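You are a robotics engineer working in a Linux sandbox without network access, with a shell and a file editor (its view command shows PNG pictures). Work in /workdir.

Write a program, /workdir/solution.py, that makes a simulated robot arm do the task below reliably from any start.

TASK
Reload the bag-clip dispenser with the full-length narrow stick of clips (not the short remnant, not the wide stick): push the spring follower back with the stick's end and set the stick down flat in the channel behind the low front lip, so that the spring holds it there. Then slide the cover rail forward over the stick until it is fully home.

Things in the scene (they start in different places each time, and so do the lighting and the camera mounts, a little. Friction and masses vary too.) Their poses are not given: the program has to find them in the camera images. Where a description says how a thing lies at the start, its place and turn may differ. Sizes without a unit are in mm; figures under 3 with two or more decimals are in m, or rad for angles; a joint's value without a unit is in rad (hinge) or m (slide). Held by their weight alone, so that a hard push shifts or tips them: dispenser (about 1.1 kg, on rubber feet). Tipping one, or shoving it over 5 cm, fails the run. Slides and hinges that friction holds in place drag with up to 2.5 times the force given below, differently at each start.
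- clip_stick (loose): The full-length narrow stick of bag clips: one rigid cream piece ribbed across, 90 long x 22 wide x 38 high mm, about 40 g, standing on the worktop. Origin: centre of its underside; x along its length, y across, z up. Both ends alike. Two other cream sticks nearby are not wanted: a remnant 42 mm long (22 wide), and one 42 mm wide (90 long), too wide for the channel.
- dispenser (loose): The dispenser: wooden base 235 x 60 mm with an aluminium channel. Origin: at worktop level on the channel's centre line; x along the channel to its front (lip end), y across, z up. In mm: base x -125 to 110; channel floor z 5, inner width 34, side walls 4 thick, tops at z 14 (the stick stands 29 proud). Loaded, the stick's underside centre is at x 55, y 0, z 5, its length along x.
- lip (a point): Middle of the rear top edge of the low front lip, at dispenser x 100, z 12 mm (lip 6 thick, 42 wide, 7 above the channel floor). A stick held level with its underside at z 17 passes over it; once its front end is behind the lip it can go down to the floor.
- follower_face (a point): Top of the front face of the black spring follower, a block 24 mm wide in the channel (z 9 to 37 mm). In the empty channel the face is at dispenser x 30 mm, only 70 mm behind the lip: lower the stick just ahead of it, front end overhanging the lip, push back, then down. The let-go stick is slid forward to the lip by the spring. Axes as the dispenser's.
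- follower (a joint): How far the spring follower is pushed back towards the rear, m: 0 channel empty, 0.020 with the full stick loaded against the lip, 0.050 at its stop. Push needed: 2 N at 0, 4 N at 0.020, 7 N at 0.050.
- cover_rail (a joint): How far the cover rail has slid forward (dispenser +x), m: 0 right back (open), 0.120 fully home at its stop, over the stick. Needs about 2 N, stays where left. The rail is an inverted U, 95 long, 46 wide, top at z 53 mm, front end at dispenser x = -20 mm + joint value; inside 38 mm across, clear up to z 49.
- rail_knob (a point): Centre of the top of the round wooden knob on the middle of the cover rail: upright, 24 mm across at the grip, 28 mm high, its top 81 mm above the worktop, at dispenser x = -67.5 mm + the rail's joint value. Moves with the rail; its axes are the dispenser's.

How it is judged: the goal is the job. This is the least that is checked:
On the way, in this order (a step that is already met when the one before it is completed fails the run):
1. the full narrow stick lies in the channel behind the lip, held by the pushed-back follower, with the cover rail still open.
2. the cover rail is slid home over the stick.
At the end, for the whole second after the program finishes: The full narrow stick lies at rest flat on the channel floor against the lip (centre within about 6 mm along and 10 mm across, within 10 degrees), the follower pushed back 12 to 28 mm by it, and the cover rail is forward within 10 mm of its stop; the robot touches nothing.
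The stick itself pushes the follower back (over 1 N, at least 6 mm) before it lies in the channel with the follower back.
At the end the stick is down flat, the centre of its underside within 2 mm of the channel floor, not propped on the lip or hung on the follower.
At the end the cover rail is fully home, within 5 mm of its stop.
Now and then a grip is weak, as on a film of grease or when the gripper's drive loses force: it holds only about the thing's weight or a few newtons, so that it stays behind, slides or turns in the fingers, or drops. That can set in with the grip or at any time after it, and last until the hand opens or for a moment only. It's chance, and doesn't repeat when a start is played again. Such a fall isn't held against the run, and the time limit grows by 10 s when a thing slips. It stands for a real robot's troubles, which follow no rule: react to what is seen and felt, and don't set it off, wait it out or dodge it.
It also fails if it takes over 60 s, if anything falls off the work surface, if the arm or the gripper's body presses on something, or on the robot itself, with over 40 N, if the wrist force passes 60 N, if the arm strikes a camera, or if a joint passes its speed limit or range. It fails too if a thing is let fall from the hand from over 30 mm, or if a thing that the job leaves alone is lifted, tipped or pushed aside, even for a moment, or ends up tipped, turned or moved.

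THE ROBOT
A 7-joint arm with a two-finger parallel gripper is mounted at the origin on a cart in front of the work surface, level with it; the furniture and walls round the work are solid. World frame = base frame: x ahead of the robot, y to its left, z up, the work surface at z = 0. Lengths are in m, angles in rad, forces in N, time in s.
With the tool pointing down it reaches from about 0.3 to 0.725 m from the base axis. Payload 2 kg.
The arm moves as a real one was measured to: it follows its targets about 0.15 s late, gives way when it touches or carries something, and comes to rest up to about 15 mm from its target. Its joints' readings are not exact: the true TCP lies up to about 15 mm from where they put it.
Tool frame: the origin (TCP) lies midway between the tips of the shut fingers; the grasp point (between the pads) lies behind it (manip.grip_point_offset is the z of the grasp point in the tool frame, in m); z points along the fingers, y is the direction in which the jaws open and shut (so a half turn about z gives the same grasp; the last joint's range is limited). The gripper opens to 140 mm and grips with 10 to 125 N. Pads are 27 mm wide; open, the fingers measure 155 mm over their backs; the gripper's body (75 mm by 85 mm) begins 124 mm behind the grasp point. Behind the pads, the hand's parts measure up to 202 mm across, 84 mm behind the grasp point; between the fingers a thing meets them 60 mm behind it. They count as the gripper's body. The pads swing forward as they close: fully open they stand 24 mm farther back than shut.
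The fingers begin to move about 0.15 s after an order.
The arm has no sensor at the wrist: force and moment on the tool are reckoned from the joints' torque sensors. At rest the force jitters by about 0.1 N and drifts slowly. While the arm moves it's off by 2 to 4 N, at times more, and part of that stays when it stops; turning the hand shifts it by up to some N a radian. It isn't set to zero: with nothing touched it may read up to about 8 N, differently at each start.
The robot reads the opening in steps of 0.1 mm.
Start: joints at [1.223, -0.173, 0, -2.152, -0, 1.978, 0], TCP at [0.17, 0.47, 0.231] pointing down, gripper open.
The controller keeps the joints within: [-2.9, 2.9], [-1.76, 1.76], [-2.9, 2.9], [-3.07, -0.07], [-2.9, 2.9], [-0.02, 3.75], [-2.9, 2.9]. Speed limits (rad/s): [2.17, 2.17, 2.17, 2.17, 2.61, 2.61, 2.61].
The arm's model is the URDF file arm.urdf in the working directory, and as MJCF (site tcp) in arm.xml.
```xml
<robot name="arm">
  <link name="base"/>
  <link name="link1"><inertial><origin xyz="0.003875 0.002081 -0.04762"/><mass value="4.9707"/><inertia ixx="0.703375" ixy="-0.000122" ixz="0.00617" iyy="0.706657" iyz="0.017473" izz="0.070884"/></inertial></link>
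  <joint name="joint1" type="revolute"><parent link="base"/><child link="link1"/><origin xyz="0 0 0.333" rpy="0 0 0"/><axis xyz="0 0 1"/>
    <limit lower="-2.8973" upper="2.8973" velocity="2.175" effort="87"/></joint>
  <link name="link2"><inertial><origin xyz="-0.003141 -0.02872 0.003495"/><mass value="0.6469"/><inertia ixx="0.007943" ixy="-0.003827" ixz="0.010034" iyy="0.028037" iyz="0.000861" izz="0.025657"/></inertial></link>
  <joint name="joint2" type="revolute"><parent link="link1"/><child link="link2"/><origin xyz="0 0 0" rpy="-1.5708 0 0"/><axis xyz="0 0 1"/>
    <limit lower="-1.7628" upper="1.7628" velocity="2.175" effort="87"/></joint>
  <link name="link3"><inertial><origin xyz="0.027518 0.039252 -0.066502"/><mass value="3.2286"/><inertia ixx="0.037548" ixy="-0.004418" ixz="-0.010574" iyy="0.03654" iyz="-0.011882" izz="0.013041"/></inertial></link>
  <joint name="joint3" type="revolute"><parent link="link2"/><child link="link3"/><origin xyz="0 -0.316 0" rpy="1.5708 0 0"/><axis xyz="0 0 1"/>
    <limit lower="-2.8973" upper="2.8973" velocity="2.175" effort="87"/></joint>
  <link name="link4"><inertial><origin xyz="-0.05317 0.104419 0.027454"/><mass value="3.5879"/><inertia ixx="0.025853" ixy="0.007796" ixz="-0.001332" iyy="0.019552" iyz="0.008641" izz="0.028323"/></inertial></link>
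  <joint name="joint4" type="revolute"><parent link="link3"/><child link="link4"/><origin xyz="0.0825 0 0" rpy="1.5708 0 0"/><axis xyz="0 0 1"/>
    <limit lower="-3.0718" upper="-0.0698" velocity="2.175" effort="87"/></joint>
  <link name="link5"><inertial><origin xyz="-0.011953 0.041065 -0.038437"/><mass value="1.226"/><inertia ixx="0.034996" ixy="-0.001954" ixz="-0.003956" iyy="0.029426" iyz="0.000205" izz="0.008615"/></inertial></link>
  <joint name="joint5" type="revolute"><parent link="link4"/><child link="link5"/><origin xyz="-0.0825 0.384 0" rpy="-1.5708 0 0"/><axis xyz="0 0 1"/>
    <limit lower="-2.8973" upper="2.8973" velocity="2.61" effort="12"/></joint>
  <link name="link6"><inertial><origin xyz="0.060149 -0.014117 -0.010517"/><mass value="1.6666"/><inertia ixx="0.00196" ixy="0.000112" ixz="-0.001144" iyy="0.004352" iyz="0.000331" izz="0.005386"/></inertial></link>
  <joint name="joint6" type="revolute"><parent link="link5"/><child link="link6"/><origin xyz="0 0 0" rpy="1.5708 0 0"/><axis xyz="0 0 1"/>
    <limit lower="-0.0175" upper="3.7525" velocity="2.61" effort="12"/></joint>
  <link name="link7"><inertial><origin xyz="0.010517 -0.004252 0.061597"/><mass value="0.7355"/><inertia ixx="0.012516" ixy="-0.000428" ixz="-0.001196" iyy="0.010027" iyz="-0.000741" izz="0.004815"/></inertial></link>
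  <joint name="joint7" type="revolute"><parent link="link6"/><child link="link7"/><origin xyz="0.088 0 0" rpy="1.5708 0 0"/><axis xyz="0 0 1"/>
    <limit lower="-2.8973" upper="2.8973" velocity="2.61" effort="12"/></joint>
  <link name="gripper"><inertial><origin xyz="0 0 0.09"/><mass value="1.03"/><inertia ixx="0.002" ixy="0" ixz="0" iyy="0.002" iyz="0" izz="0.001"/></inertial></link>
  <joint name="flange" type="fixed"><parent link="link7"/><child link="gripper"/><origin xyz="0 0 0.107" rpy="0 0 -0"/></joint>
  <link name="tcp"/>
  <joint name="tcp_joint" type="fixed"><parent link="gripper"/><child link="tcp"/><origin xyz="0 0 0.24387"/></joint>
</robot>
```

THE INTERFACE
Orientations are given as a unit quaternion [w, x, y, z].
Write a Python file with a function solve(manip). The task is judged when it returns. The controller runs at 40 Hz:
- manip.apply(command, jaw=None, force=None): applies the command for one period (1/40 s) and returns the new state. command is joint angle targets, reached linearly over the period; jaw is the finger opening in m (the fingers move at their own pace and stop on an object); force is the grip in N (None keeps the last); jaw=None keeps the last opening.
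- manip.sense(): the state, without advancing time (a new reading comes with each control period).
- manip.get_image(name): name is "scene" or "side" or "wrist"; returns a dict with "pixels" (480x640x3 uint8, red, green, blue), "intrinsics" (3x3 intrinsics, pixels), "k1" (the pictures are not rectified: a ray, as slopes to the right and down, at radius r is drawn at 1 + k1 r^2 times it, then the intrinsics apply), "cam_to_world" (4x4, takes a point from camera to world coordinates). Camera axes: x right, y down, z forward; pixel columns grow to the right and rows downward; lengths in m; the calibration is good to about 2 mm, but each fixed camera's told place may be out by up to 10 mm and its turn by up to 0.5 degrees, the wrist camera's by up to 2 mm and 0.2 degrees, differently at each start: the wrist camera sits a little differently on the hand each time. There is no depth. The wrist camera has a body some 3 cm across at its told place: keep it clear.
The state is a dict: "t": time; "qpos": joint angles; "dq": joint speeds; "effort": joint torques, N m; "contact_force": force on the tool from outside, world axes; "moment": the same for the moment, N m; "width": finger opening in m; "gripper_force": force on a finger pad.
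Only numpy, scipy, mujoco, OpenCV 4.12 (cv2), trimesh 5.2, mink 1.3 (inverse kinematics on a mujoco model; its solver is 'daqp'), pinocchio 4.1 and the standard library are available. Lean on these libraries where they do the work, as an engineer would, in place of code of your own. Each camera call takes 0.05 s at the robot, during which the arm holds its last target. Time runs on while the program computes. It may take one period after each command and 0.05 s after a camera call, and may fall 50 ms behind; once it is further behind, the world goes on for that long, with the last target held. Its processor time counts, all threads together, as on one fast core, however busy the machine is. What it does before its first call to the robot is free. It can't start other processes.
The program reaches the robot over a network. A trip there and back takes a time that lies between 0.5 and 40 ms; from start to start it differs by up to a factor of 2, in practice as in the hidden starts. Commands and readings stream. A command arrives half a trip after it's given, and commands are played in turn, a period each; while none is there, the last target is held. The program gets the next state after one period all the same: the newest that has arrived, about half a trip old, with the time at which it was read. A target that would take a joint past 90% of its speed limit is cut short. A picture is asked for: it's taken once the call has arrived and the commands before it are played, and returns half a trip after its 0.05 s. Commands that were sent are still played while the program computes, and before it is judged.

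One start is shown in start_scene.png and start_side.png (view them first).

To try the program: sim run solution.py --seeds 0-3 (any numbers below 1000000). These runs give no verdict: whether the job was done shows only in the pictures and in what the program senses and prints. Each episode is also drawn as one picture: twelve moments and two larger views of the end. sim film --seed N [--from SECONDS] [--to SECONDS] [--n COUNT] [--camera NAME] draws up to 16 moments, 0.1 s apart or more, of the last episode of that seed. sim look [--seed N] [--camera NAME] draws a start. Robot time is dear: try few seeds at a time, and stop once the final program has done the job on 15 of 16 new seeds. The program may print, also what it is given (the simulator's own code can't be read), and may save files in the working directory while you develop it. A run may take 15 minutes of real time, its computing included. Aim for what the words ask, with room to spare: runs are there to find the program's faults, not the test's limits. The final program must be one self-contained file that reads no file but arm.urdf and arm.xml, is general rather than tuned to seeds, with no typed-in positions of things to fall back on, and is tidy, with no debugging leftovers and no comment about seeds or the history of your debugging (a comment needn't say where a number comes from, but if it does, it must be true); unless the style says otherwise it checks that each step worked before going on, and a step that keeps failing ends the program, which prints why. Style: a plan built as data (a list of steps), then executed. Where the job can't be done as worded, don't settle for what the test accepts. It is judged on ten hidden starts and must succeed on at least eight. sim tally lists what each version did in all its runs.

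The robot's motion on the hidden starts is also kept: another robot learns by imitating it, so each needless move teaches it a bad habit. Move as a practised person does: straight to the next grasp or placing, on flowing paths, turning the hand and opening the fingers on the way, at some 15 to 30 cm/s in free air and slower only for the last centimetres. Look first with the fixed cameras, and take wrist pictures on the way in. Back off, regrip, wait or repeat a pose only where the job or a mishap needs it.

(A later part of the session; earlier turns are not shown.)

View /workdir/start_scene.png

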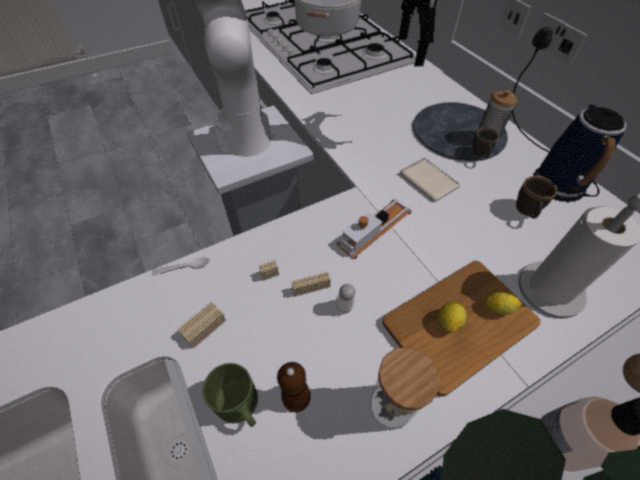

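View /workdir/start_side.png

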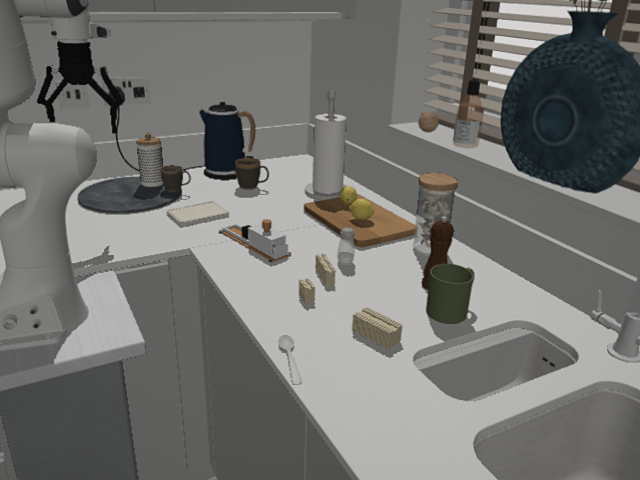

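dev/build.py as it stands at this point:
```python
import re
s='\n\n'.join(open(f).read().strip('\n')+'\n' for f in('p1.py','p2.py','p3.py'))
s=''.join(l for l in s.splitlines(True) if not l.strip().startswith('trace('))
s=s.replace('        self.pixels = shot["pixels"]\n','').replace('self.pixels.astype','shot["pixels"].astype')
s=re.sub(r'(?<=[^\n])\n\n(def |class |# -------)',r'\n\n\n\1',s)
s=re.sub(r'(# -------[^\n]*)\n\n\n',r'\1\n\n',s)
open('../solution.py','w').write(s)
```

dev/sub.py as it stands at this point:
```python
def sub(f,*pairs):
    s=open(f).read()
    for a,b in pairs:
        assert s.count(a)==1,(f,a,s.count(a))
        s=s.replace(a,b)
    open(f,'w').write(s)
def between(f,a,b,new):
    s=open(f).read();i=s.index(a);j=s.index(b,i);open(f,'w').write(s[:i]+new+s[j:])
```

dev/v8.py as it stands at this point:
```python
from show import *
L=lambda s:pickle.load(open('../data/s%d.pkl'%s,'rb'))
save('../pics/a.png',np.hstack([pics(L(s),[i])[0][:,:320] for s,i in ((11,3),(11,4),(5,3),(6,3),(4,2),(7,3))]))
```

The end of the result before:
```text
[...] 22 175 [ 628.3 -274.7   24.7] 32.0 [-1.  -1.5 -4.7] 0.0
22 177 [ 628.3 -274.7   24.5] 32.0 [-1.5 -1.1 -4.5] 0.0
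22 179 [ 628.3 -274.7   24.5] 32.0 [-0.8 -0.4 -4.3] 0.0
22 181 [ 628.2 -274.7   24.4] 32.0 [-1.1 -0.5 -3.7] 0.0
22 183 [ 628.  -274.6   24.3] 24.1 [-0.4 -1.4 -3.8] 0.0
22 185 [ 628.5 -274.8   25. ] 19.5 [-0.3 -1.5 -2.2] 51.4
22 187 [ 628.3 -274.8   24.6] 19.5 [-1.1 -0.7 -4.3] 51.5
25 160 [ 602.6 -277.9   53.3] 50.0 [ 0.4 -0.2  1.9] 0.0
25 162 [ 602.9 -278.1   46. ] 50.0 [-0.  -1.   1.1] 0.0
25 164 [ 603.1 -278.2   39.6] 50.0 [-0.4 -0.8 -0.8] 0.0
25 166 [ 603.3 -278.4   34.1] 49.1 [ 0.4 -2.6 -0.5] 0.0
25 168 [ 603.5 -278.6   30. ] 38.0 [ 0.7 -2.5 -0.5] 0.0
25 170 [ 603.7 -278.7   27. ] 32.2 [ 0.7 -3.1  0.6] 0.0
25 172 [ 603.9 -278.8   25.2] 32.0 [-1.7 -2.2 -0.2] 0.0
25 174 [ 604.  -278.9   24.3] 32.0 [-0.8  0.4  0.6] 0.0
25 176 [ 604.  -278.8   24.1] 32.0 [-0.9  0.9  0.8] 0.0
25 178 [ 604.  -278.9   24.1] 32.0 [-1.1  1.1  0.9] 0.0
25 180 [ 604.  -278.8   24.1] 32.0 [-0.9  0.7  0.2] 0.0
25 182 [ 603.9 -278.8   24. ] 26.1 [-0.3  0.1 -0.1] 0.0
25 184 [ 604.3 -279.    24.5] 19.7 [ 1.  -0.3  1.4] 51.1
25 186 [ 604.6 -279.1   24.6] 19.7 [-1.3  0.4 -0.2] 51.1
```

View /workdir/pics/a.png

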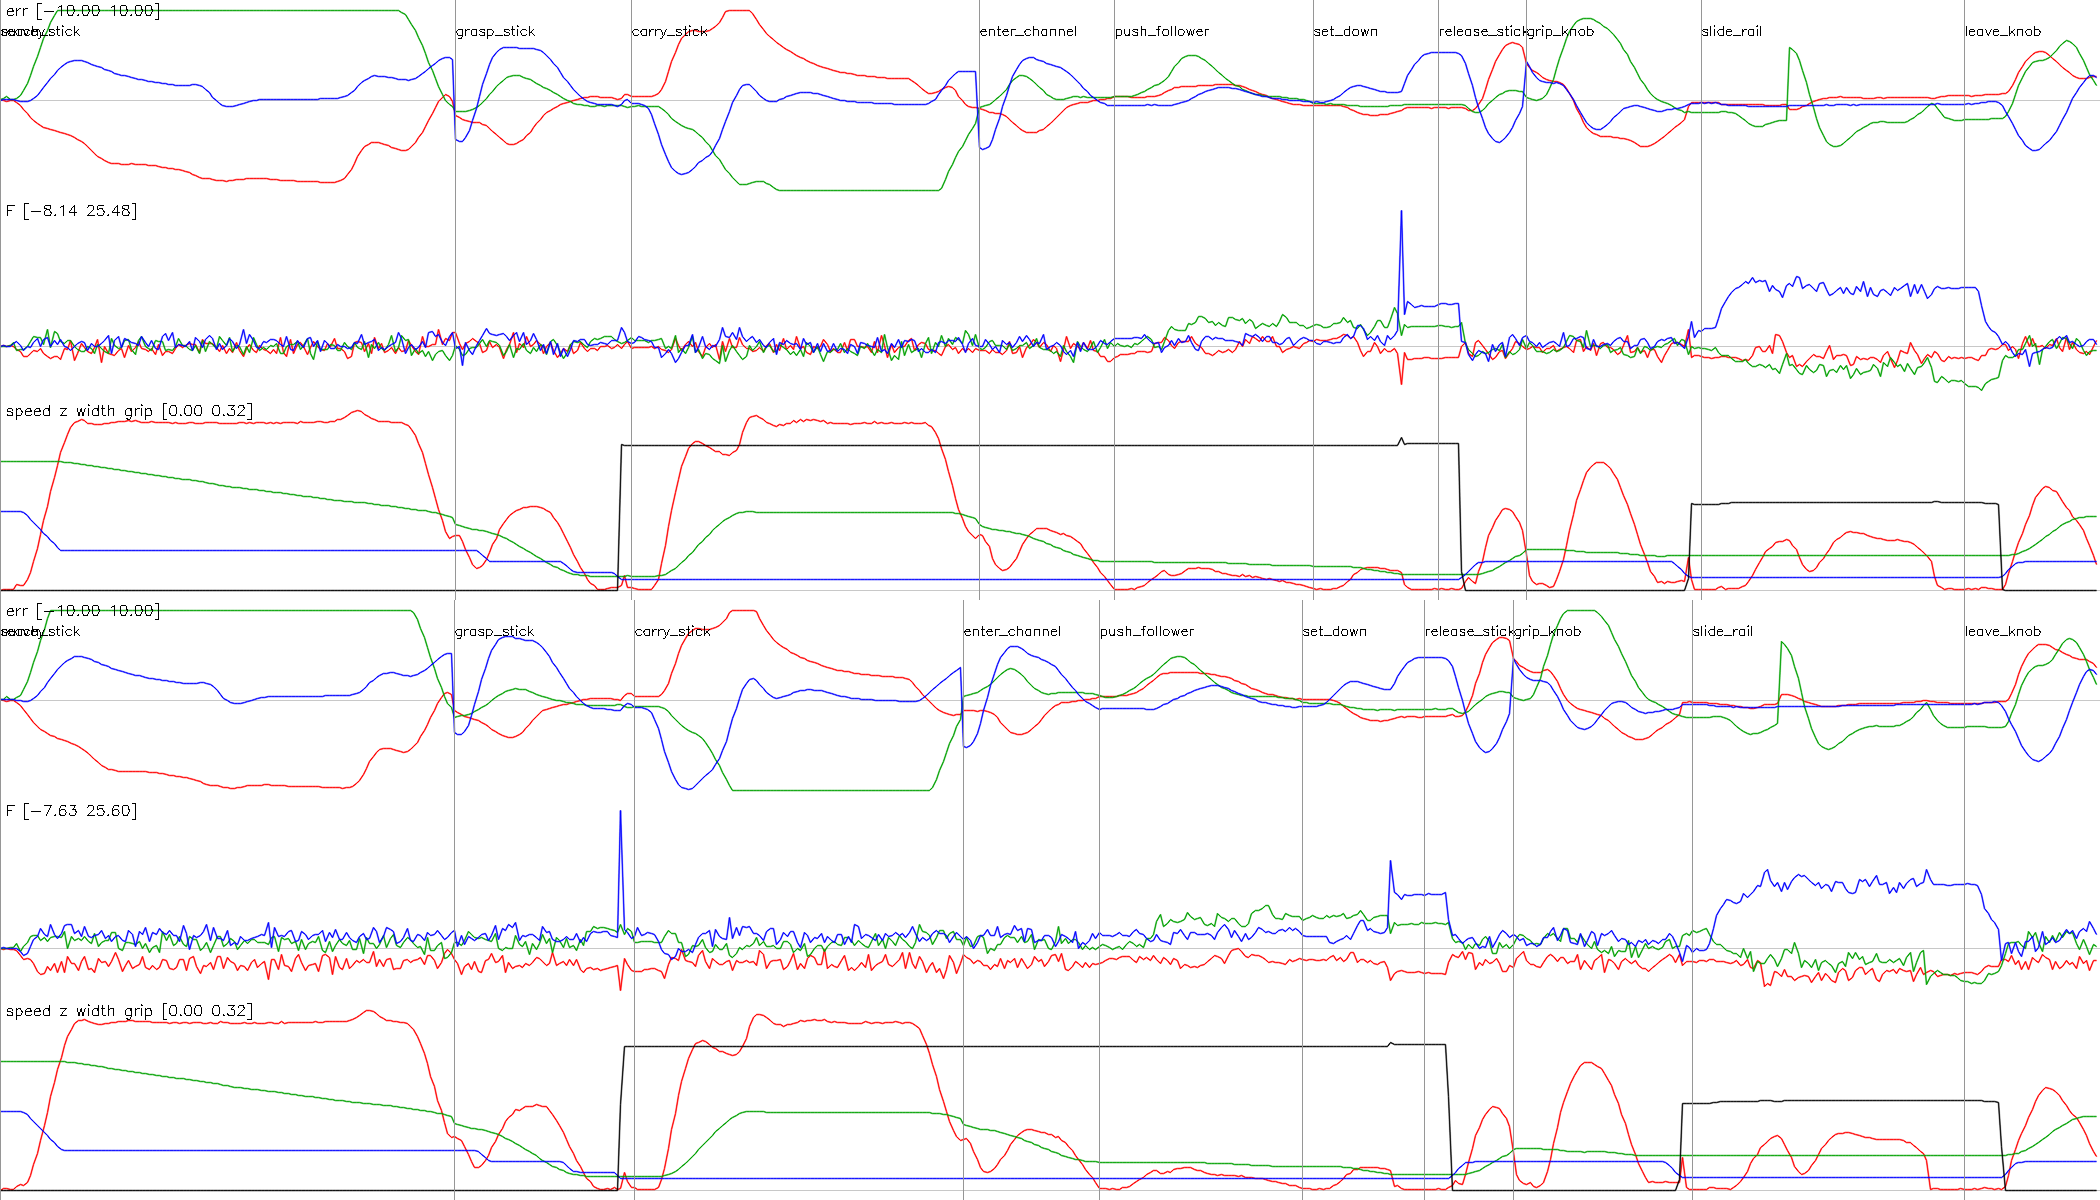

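```bash
cd /workdir/dev && python build.py && cd .. && awk 'length>120{print FNR": "length}' solution.py; sed -n '1,75p' solution.py; sed -n '/^def slide_rail/,$p' solution.py
```

```text
"""Reload the bag-clip dispenser with the full narrow stick and close its cover rail.

The fixed cameras tell the sticks apart and give rough places. Wrist pictures, taken on the way in,
give exact places in the frame of the arm's own joint readings, so that the errors of those readings
cancel. The job is the list PLAN at the end of the file; every step checks its own result.
"""
from collections import Counter, deque
from contextlib import suppress
from dataclasses import dataclass
from typing import Callable

import cv2
import mink
import mujoco
import numpy as np
from scipy.spatial.transform import Rotation

cv2.setNumThreads(1)

MM = 1e-3
PERIOD = 1 / 40
REACH = (0.28, 0.78)

# Sticks: length, width, height. A stick's frame is at its centre.
STICK = np.array([90, 22, 38]) * MM
OTHER_STICKS = (np.array([42, 22, 38]) * MM, np.array([90, 42, 38]) * MM)
ROUNDING, GROOVE_WIDTH, GROOVE_DEPTH, SEAM_Z = 3 * MM, 8 * MM, 2.5 * MM, 9 * MM
SHORTFALL = np.array([0.8, 0, 0]) * MM  # by how much a stick's silhouette measures less than the stick
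RIBS = 14
UNIT_BOX = np.array([[x, y, z] for x in (-.5, .5) for y in (-.5, .5) for z in (-.5, .5)])

# The dispenser, in its own frame.
FLOOR_Z, LIP_X, LIP_HEIGHT = 5 * MM, 100 * MM, 7 * MM
FOLLOWER_X, FOLLOWER_TOP = 30 * MM, 37 * MM
KNOB_X, KNOB_WIDTH, RAIL_TRAVEL = -67.5 * MM, 24 * MM, 120 * MM
# Rear x, front x, half width and top of its base, walls, follower, open rail and knob.
DISPENSER_BLOCKS = np.array([[-125, 110, 30, 6], [-125, 106, 21, 14], [-20, 30, 12, 37], [-125, -5, 23, 53],
                             [-80, -40, 12, 81]]) * MM


class StepFailed(Exception):
    """A step's check did not pass."""


def require(condition, complaint):
    if not condition:
        raise StepFailed(complaint)


# ---------------------------------------------------------------- geometry

def frame(position=(0, 0, 0), yaw=0.0, pitch=0.0, roll=0.0):
    T = np.eye(4)
    T[:3, :3] = Rotation.from_euler("ZYX", [yaw, pitch, roll]).as_matrix()
    T[:3, 3] = position
    return T


def carry(T, points):
    return points @ T[:3, :3].T + T[:3, 3]


def heading(T):
    return np.arctan2(T[1, 0], T[0, 0])


def slope(T):
    """Pitch: positive when the x axis points downhill."""
    return -np.arcsin(T[2, 0])


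def apart(A, B):
    return np.linalg.norm(A[:2, 3] - B[:2, 3])


def slide_rail(job):
    """Bear down on the knob: the rail may drag more than the dispenser's own weight can hold."""
    arm, start = job.arm, job.dispenser
    arm.pressing = True
    arm.load = 3.0 * start.pose[:3, 0] - [0, 0, job.bearing_down]
    arm.glide(job.knob_grip(RAIL_TRAVEL + 2 * MM)[0], speed=0.09, ramp=0.5, after=0.1)
    if start.rail < 50 * MM:
        job.run_holding(0.65, KNOB_WIDTH, "knob")
        shift, score = slide_search(arm.look(), start.pose, REAR_END_CUES, np.arange(-20, 60) * MM)
        if shift > 10 * MM and score > 0.3:
            job.bearing_down += 5.0
            raise StepFailed("the dispenser slides along with the rail")
    job.run_holding(arm.time_left + 0.1, KNOB_WIDTH, "knob")


def leave_knob(job):
    """Let go and draw back to where the wrist camera sees both the knob and the base's rear end."""
    arm = job.arm
    arm.relax()
    arm.run(0.1)
    arm.lift_off(OPENING, RAIL_CHECK_Z)
    arm.glide(arm.goal[:2] - 20 * MM * job.dispenser.pose[:2, 0], ramp=0.25)
    arm.finish(settle=0.0)
    seen, sureness = measure_rail(arm.look(), job.dispenser)
    require(sureness > 0.3, "the wrist camera does not find the rail")
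    job.dispenser = seen


def confirm_home(job):
    require(job.dispenser.rail > RAIL_TRAVEL - 0.5 * MM, "the rail is not home")


# ---------------------------------------------------------------- steps for mishaps

def put_down(job):
    """Lower whatever is still in the fingers onto what is under it, and lift the hand clear."""
    arm = job.arm
    width = arm.state["width"]
    holding = arm.jaw == 0.0 and width > 15 * MM
    if holding:
        if arm.goal[2] > 85 * MM and abs(width - STICK[1]) < 4 * MM and not job.toppled():
            arm.glide(job.hand_for(ENTRY_X, ENTRY_Z)[0], ramp=0.3)
            arm.run(arm.glide(z=80 * MM, speed=0.15, ramp=0.3))
        arm.touch_down(-8 * MM)
    end = arm.lift_off(min(width + SLACK, 0.14) if holding else arm.jaw, TRAVEL_Z)
    arm.run(max(end - 0.4, 0.0))
    arm.jaw, job.stick_seen = 80 * MM, False
    arm.glide(pitch=0.0, ramp=0.3)
    arm.finish()


def find_stick_again(job):
    """Try each camera in turn; then step aside, in case the hand hides the stick, and try once more."""
    arm = job.arm
    for attempt in range(2):
        for camera in ("wrist", "scene", "side"):
            view = arm.look(camera)
            for guess in stick_guesses(view, FALLEN):
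                if not is_among(guess, job.other_sticks):
                    T, agreement = fit_stick(view, guess, [0.005, 0.005, 0.005, 0.1, 0.1, 0.1], (6, 4, 3))
                    if agreement > 0.6:
                        job.stick = T
                        return
        if attempt == 0:
            arm.glide(arm.goal[:2] * 0.45 / np.linalg.norm(arm.goal[:2]), 0.22)
            arm.finish()
    raise StepFailed("the stick is not to be seen")


def take(job, grip, height):
    """Close on the stick, the fingertips `height` above its centre along the hand's z."""
    arm, hand = job.arm, grip.hand(job.stick)
    yaw, pitch = nearest_line(heading(hand), arm.goal[3]), arm.goal[4]
    if abs(yaw - bearing(hand[:2, 3])) > 2.6:
        yaw = nearest_line(yaw, bearing(hand[:2, 3]))
    tcp = hand[:3, 3] + (height - (PAD_RETREAT if grip.turn else 0.0)) * frame(yaw=yaw, pitch=pitch)[:3, 2]
    arm.jaw, job.stick_seen = grip.span + grip.slack, False
    end = arm.glide(tcp[:2], yaw=yaw, ramp=0.4)
    arm.glide(z=tcp[2], speed=0.1, ramp=0.4, after=0.0 if pitch else end - 0.6)
    job.reach_down()
    require(abs(arm.grip(30) - grip.span) < 6 * MM, "the fingers did not close on the stick")


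def move_to_free_spot(job):
    """Lay the stick in the open, pointing at the robot, so that the hand can lean to both its sides."""
    arm = job.arm
    spot = free_spot(job.overview, job.dispenser.point(KNOB_X, 0, 0))
    width, height = (STICK[2], STICK[1]) if job.on_side() else (STICK[1], STICK[2])
    grips = [Grip(span, offset, slack) for slack in (SLACK, SLACK / 2)
             for span, offset in ((STICK[0], 0.0), (width, 0.0), (width, -30 * MM), (width, 30 * MM))]
    grip = min(grips, key=job.blockage)
    take(job, grip, min(job.blockage(grip) - 2 * MM, height / 2 - 6 * MM))
    held = np.linalg.inv(arm.hand()) @ job.stick
    yaw = nearest_line(bearing(spot) + grip.turn, np.clip(arm.goal[3], bearing(spot) - 1, bearing(spot) + 1))
    job.stick = frame((*spot, 0), yaw) @ held
    job.stick[2, 3] = height / 2
    arm.glide(z=HOVER_Z, speed=0.25)
    end = arm.glide(spot, yaw=yaw, ramp=0.5, after=0.35)
    arm.glide(z=height / 2 + 14 * MM, speed=0.2, after=end - 0.3)
    job.run_holding(arm.time_left, grip.span)
    arm.touch_down(-8 * MM)
    arm.lift_off(grip.span + SLACK, HOVER_Z)


def stand_up(job):
    """Give the stick a quarter turn: take it leaning 45 degrees toward its top, and lean as far the other way."""
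    arm = job.arm
    yaw = nearest_line(heading(job.stick) + np.pi / 2, arm.goal[3])
    lean = np.copysign(np.pi / 4, job.stick[:2, 2] @ [np.cos(yaw), np.sin(yaw)])
    ready = job.stick[:3, 3] + 45 * MM * frame(yaw=yaw, pitch=lean)[:3, 2]
    arm.jaw = WIDE_OPENING
    arm.glide(ready[:2], ready[2], yaw, lean, speed=0.15)
    arm.finish(settle=0.1)
    spread = [0.008, 0.008, 0.008, 0.03, 0.03, 0.03]
    job.stick, agreement = fit_stick(arm.look(), job.stick, spread, (30, 15, 8, 4, 3))
    require(agreement > 0.5, "the wrist camera does not find the stick from the side")
    take(job, Grip(STICK[0]), 4 * MM)
    start, held = arm.goal, np.linalg.inv(arm.hand()) @ job.stick
    arm.glide(z=start[2] + 25 * MM, speed=0.15, ramp=0.3)
    job.run_holding(arm.glide(pitch=-lean, after=0.3), STICK[0])
    arm.touch_down(start[2] - 16 * MM)
    job.stick = arm.hand() @ held
    arm.lift_off(WIDE_OPENING, HOVER_Z)
    arm.run(arm.glide(pitch=0.0) - 0.4)


def confirm_upright(job):
    require(not job.toppled(), "the stick is not upright")


def press_flat(job):
    """Press a stick that is already behind the lip down with the shut fingers, and check its height."""
    arm = job.arm
    top = job.dispenser.point(0, 0, FLOOR_Z + STICK[2])[2]
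    arm.jaw, arm.force = 6 * MM, 30
    arm.glide(job.stick[:2, 3], ramp=0.3)
    arm.run(arm.glide(z=top + 14 * MM, speed=0.15))
    arm.pressing = True
    arm.glide(z=top - 11 * MM, speed=0.035, ramp=0.25)
    arm.finish()
    require(arm.hand()[2, 3] < top + 7 * MM, "the stick does not go down flat")
    arm.run(arm.glide(z=top + 8 * MM, ramp=0.15))
    release_stick(job)


# ---------------------------------------------------------------- the plan

@dataclass(frozen=True)
class Step:
    """An action, the condition under which it is needed, and the name of the remedy if its check fails."""
    action: Callable
    needed: Callable = lambda job: True
    on_failure: str = "recover stick"


def unloaded(job):
    return not job.loaded


def unseen(job):
    return not job.stick_seen


PLAN = [
    Step(survey, on_failure="survey again"),
    Step(reach_stick, on_failure="survey again"),
    Step(grasp_stick, unloaded),
    Step(carry_stick, lambda job: unloaded(job) and not job.in_channel()),
    Step(enter_channel, unloaded),
    Step(push_follower, unloaded),
    Step(set_down, unloaded),
    Step(release_stick, unloaded),
    Step(grip_knob, on_failure="regrip knob"),
    Step(slide_rail, on_failure="regrip knob"),
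    Step(leave_knob, on_failure="regrip knob"),
    Step(confirm_home, on_failure="slide on"),
]


def plan_from(action):
    return PLAN[[step.action for step in PLAN].index(action):]


# What takes the place of the rest of the plan when a step fails.
REMEDIES = {
    "survey again": PLAN,
    "recover stick": [
        Step(put_down),
        Step(find_stick_again),
        Step(reach_stick),
        Step(move_to_free_spot, Job.awkward),
        Step(reach_stick, unseen),
        *2 * [Step(stand_up, Job.toppled), Step(reach_stick, unseen)],
        Step(confirm_upright),
        Step(press_flat, Job.behind_lip),
        *plan_from(grasp_stick),
    ],
    "regrip knob": [Step(leave_knob, on_failure="regrip knob"), *plan_from(grip_knob)],
    "slide on": plan_from(grip_knob),
}
MOST_TRIES = 3


def solve(manip):
    job, steps, failures = Job(manip), deque(PLAN), Counter()
    while steps:
        step = steps.popleft()
        if not step.needed(job):
            continue
        name = step.action.__name__
        try:
            step.action(job)
        except StepFailed as complaint:
            job.arm.halt()
            failures[name] += 1
            if failures[name] == MOST_TRIES:
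                print(f"Giving up: {name} failed {MOST_TRIES} times, last because {complaint}.")
                return
            print(f"{name} failed: {complaint}. Next: {step.on_failure}.")
            steps = deque(REMEDIES[step.on_failure])
    print("The stick is loaded and the rail is home.")
```

```bash
cd /workdir/dev && python - <<'E'
from sub import *
sub('p1.py',("""give exact places in the frame of the arm's own joint readings, so that the errors of those readings
cancel. The job is the list PLAN at the end of the file; every step checks its own result.
""","""give fine places in the frame of the arm's own joint readings, so that the errors of those readings
largely cancel. The job is the list PLAN at the end of the file. When a step's check fails, one of
the REMEDIES follows; a step that keeps failing ends the program.
"""))
sub('p3.py',("down with the shut fingers,","down with the fingertips,"))
E
python build.py; cd ..; sim run solution.py --seeds 100-103
```

```text
seed 100: ran (18.09 s, 0.07 s of it while the program computed)
  peaks (forces smoothed over 0.04 s; joint_speed as a share of its limit): {'wrist_N': 12.77, 'joint_speed': 0.4}
  printed:
    The stick is loaded and the rail is home.
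seed 101: ran (18.07 s, 0.09 s of it while the program computed)
  peaks (forces smoothed over 0.04 s; joint_speed as a share of its limit): {'wrist_N': 17.47, 'joint_speed': 0.43}
  printed:
    The stick is loaded and the rail is home.
seed 102: ran (22.13 s, 0.07 s of it while the program computed)
  peaks (forces smoothed over 0.04 s; joint_speed as a share of its limit): {'wrist_N': 12.92, 'joint_speed': 0.36}
  printed:
    carry_stick failed: the stick slipped out of the fingers. Next: recover stick.
    The stick is loaded and the rail is home.
seed 103: ran (17.07 s, 0.07 s of it while the program computed)
  peaks (forces smoothed over 0.04 s; joint_speed as a share of its limit): {'wrist_N': 17.04, 'joint_speed': 0.36}
  printed:
    The stick is loaded and the rail is home.
seed 100 drawn, picture: /workdir/pics/film_95_100.png
seed 101 drawn, picture: /workdir/pics/film_95_101.png
seed 102 drawn, picture: /workdir/pics/film_95_102.png
seed 103 drawn, picture: /workdir/pics/film_95_103.png
4 run
```

```bash
cd /workdir; sim film --seed 101 --from 8 --to 17 --n 16 --camera wrist; sim film --seed 102 --from 4 --to 21 --n 16 --camera wrist
```

View /workdir/pics/film_95_102.png

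```text
picture: /workdir/pics/part_2_101.png
picture: /workdir/pics/part_3_102.png
```

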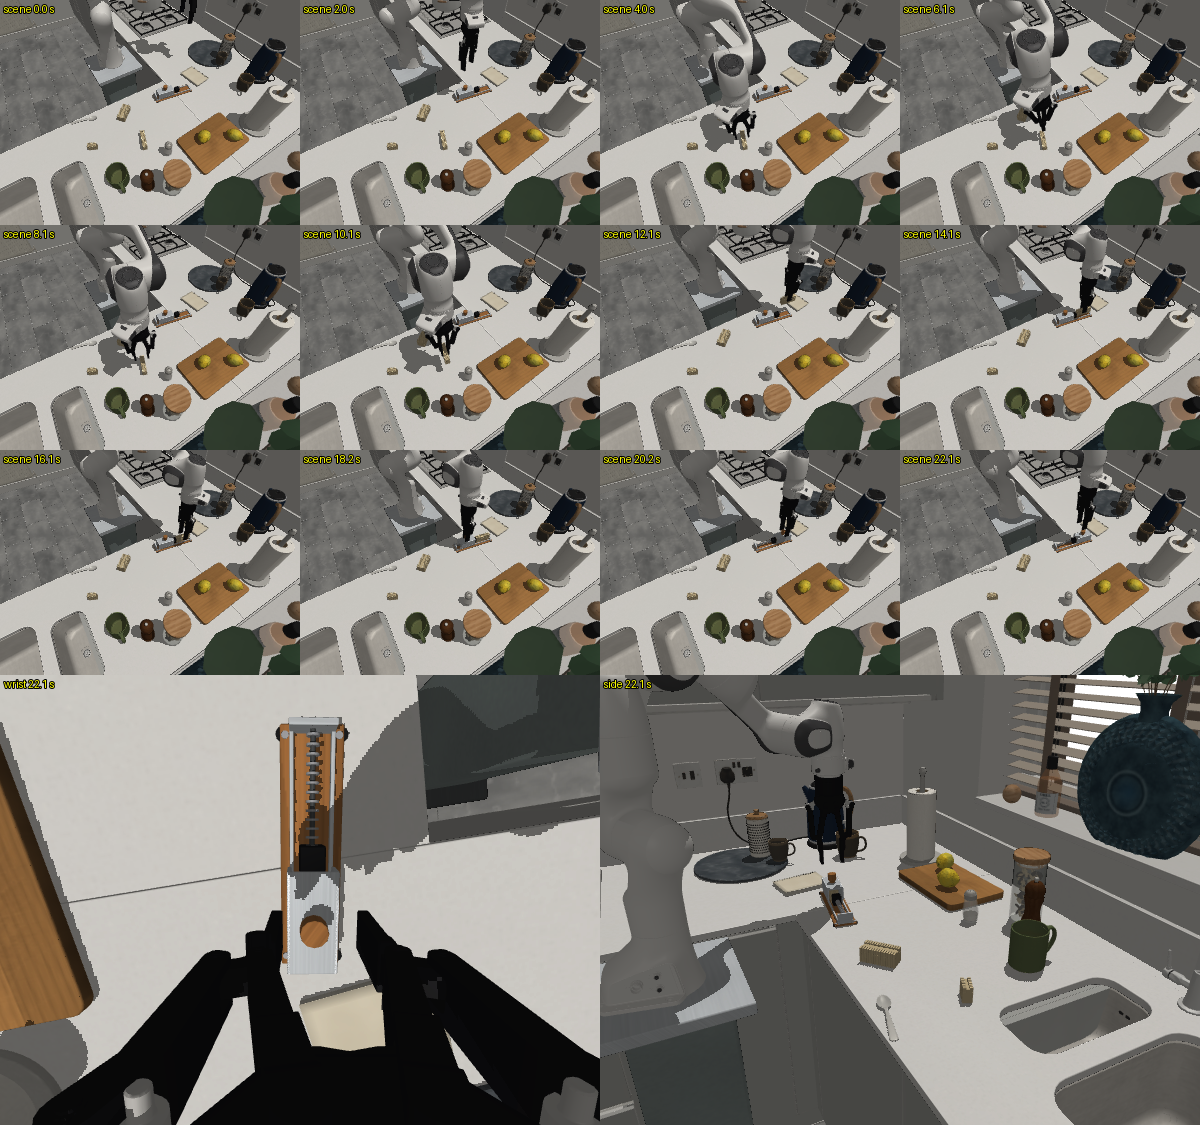

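View /workdir/pics/part_2_101.png

```bash
cd /workdir; sim run solution.py --seeds 104-109
```

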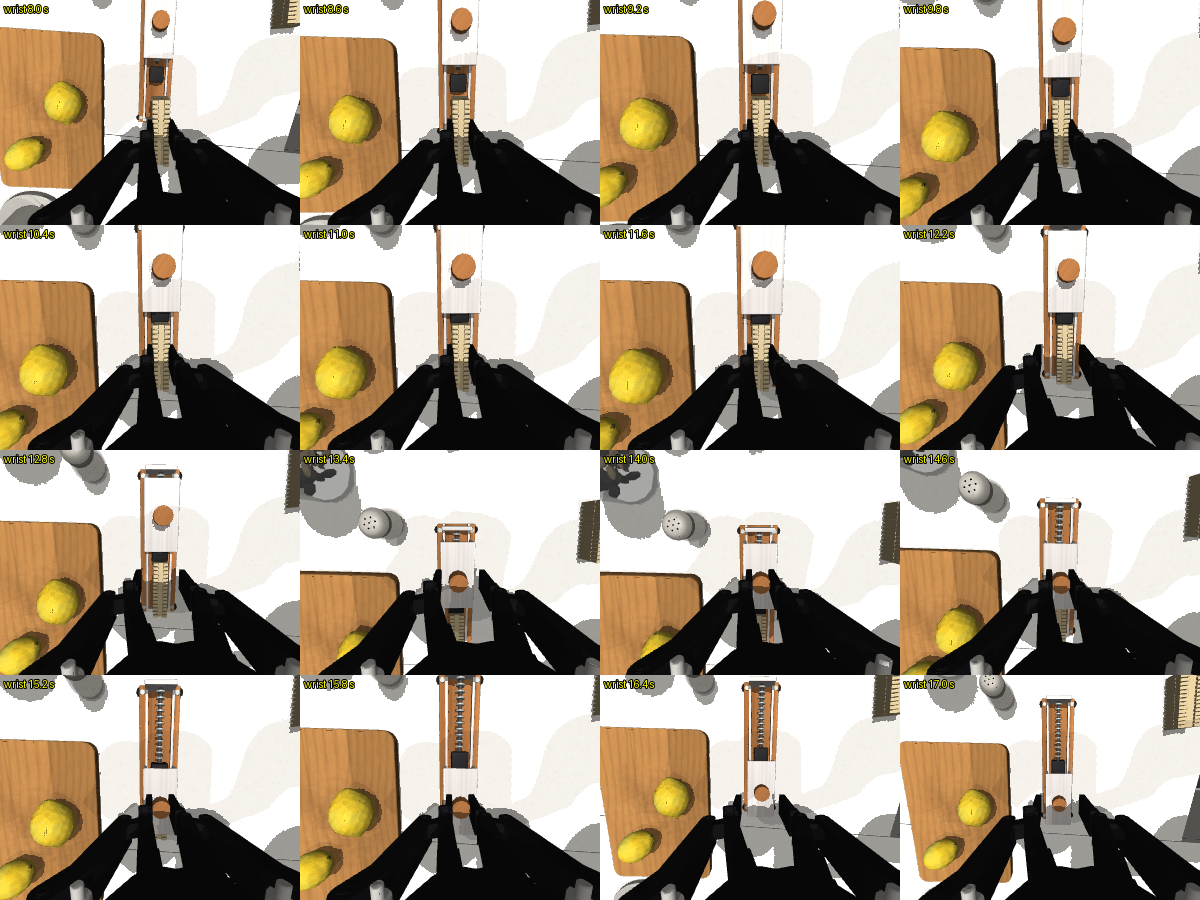

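```text
seed 104: ran (17.67 s, 0.05 s of it while the program computed)
  peaks (forces smoothed over 0.04 s; joint_speed as a share of its limit): {'wrist_N': 13.57, 'joint_speed': 0.38}
  printed:
    The stick is loaded and the rail is home.
seed 105: ran (19.0 s, 0.05 s of it while the program computed)
  peaks (forces smoothed over 0.04 s; joint_speed as a share of its limit): {'wrist_N': 12.21, 'joint_speed': 0.42}
  printed:
    The stick is loaded and the rail is home.
seed 106: ran (17.06 s, 0.06 s of it while the program computed)
  peaks (forces smoothed over 0.04 s; joint_speed as a share of its limit): {'wrist_N': 13.19, 'joint_speed': 0.48}
  printed:
    The stick is loaded and the rail is home.
seed 107: ran (17.42 s, 0.07 s of it while the program computed)
  peaks (forces smoothed over 0.04 s; joint_speed as a share of its limit): {'wrist_N': 12.5, 'joint_speed': 0.38}
  printed:
    The stick is loaded and the rail is home.
seed 108: ran (17.43 s, 0.06 s of it while the program computed)
  peaks (forces smoothed over 0.04 s; joint_speed as a share of its limit): {'wrist_N': 12.68, 'joint_speed': 0.41}
  printed:
    The stick is loaded and the rail is home.
seed 109: ran (17.41 s, 0.07 s of it while the program computed)
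  peaks (forces smoothed over 0.04 s; joint_speed as a share of its limit): {'wrist_N': 13.34, 'joint_speed': 0.4}
  printed:
    The stick is loaded and the rail is home.
seed 104 drawn, picture: /workdir/pics/film_101_104.png
seed 105 drawn, picture: /workdir/pics/film_101_105.png
seed 106 drawn, picture: /workdir/pics/film_101_106.png
seed 107 drawn, picture: /workdir/pics/film_101_107.png
seed 108 drawn, picture: /workdir/pics/film_101_108.png
seed 109 drawn, picture: /workdir/pics/film_101_109.png
6 run
```

```bash
cd /workdir; sim run solution.py --seeds 110-115; sim tally | tail -4; python - <<'E'
import cv2,glob,numpy as np
o=[]
for s in range(100,116):
    a=cv2.imread(sorted(glob.glob('pics/film_*_%d.png'%s))[-1])
    t=np.hstack([cv2.resize(a[695:1005,255:375],(136,350)),cv2.resize(a[840:1060,740:1060],(509,350))]);cv2.putText(t,str(s),(140,25),0,.8,(255,0,255),2);o.append(t)
o+=[0*t]*2
cv2.imwrite('pics/a.png',np.vstack([np.hstack(o[i:i+3]) for i in range(0,18,3)]))
E
```

View /workdir/pics/a.png

```text
seed 110: ran (17.14 s, 0.09 s of it while the program computed)
  peaks (forces smoothed over 0.04 s; joint_speed as a share of its limit): {'wrist_N': 12.97, 'joint_speed': 0.34}
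  printed:
    The stick is loaded and the rail is home.
seed 111: ran (18.61 s)
  peaks (forces smoothed over 0.04 s; joint_speed as a share of its limit): {'wrist_N': 12.37, 'joint_speed': 0.46}
  printed:
    The stick is loaded and the rail is home.
seed 112: ran (18.08 s, 0.06 s of it while the program computed)
  peaks (forces smoothed over 0.04 s; joint_speed as a share of its limit): {'wrist_N': 13.37, 'joint_speed': 0.48}
  printed:
    The stick is loaded and the rail is home.
seed 113: ran (18.65 s, 0.07 s of it while the program computed)
  peaks (forces smoothed over 0.04 s; joint_speed as a share of its limit): {'wrist_N': 12.21, 'joint_speed': 0.45}
  printed:
    The stick is loaded and the rail is home.
seed 114: ran (17.73 s, 0.06 s of it while the program computed)
  peaks (forces smoothed over 0.04 s; joint_speed as a share of its limit): {'wrist_N': 11.75, 'joint_speed': 0.4}
  printed:
    The stick is loaded and the rail is home.
seed 115: ran (18.89 s, 0.05 s of it while the program computed)
  peaks (forces smoothed over 0.04 s; joint_speed as a share of its limit): {'wrist_N': 13.23, 'joint_speed': 0.43}
  printed:
    The stick is loaded and the rail is home.
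seed 110 drawn, picture: /workdir/pics/film_107_110.png
seed 111 drawn, picture: /workdir/pics/film_107_111.png
seed 112 drawn, picture: /workdir/pics/film_107_112.png
seed 113 drawn, picture: /workdir/pics/film_107_113.png
seed 114 drawn, picture: /workdir/pics/film_107_114.png
seed 115 drawn, picture: /workdir/pics/film_107_115.png
6 run
version 20, dev/trial.py: 1 runs, on seeds 17; peak wrist force 12 N, highest fall 59 mm, largest shift of a thing to be left alone 1 mm
version 21, dev/trial.py: 2 runs, on seeds 22,25; peak wrist force 13 N, highest fall 0 mm, largest shift of a thing to be left alone 1 mm
version 22, dev/trial.py: 2 runs, on seeds 22,25; peak wrist force 13 N, highest fall 0 mm, largest shift of a thing to be left alone 1 mm
version 23, solution.py as it stands: 16 runs, on seeds 100-115; peak wrist force 18 N, highest fall 0 mm, largest shift of a thing to be left alone 1 mm
```

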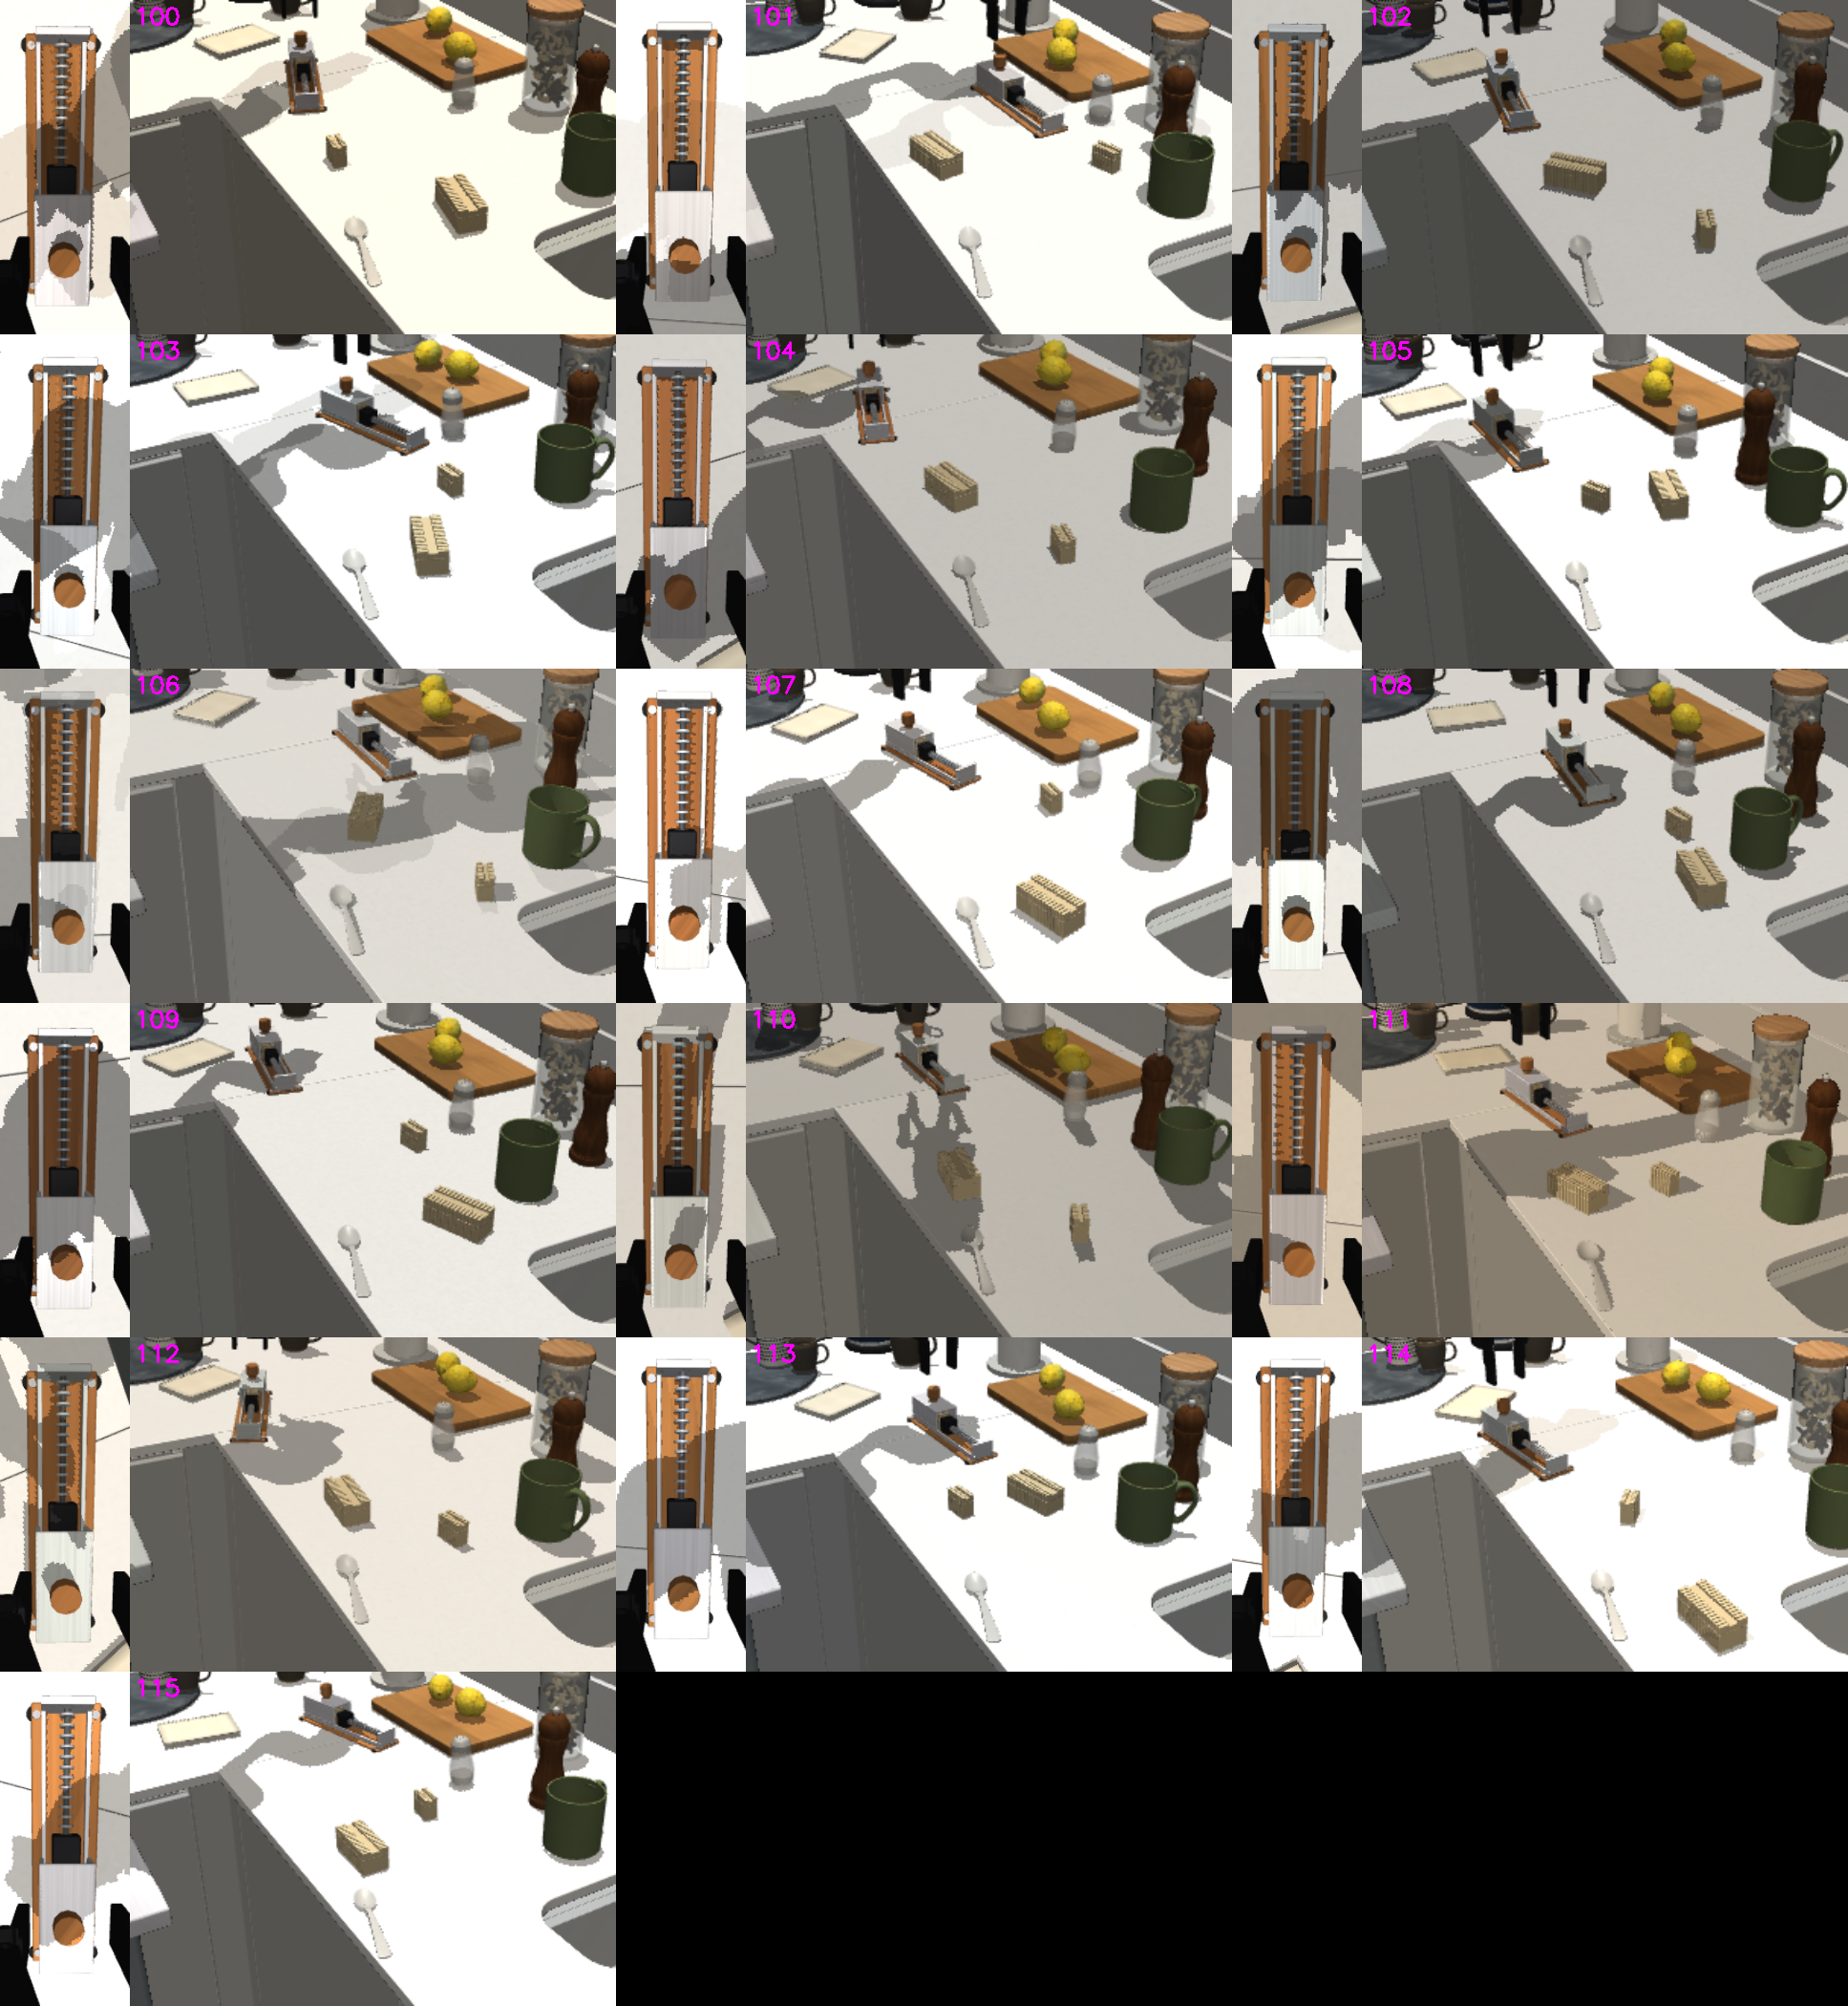

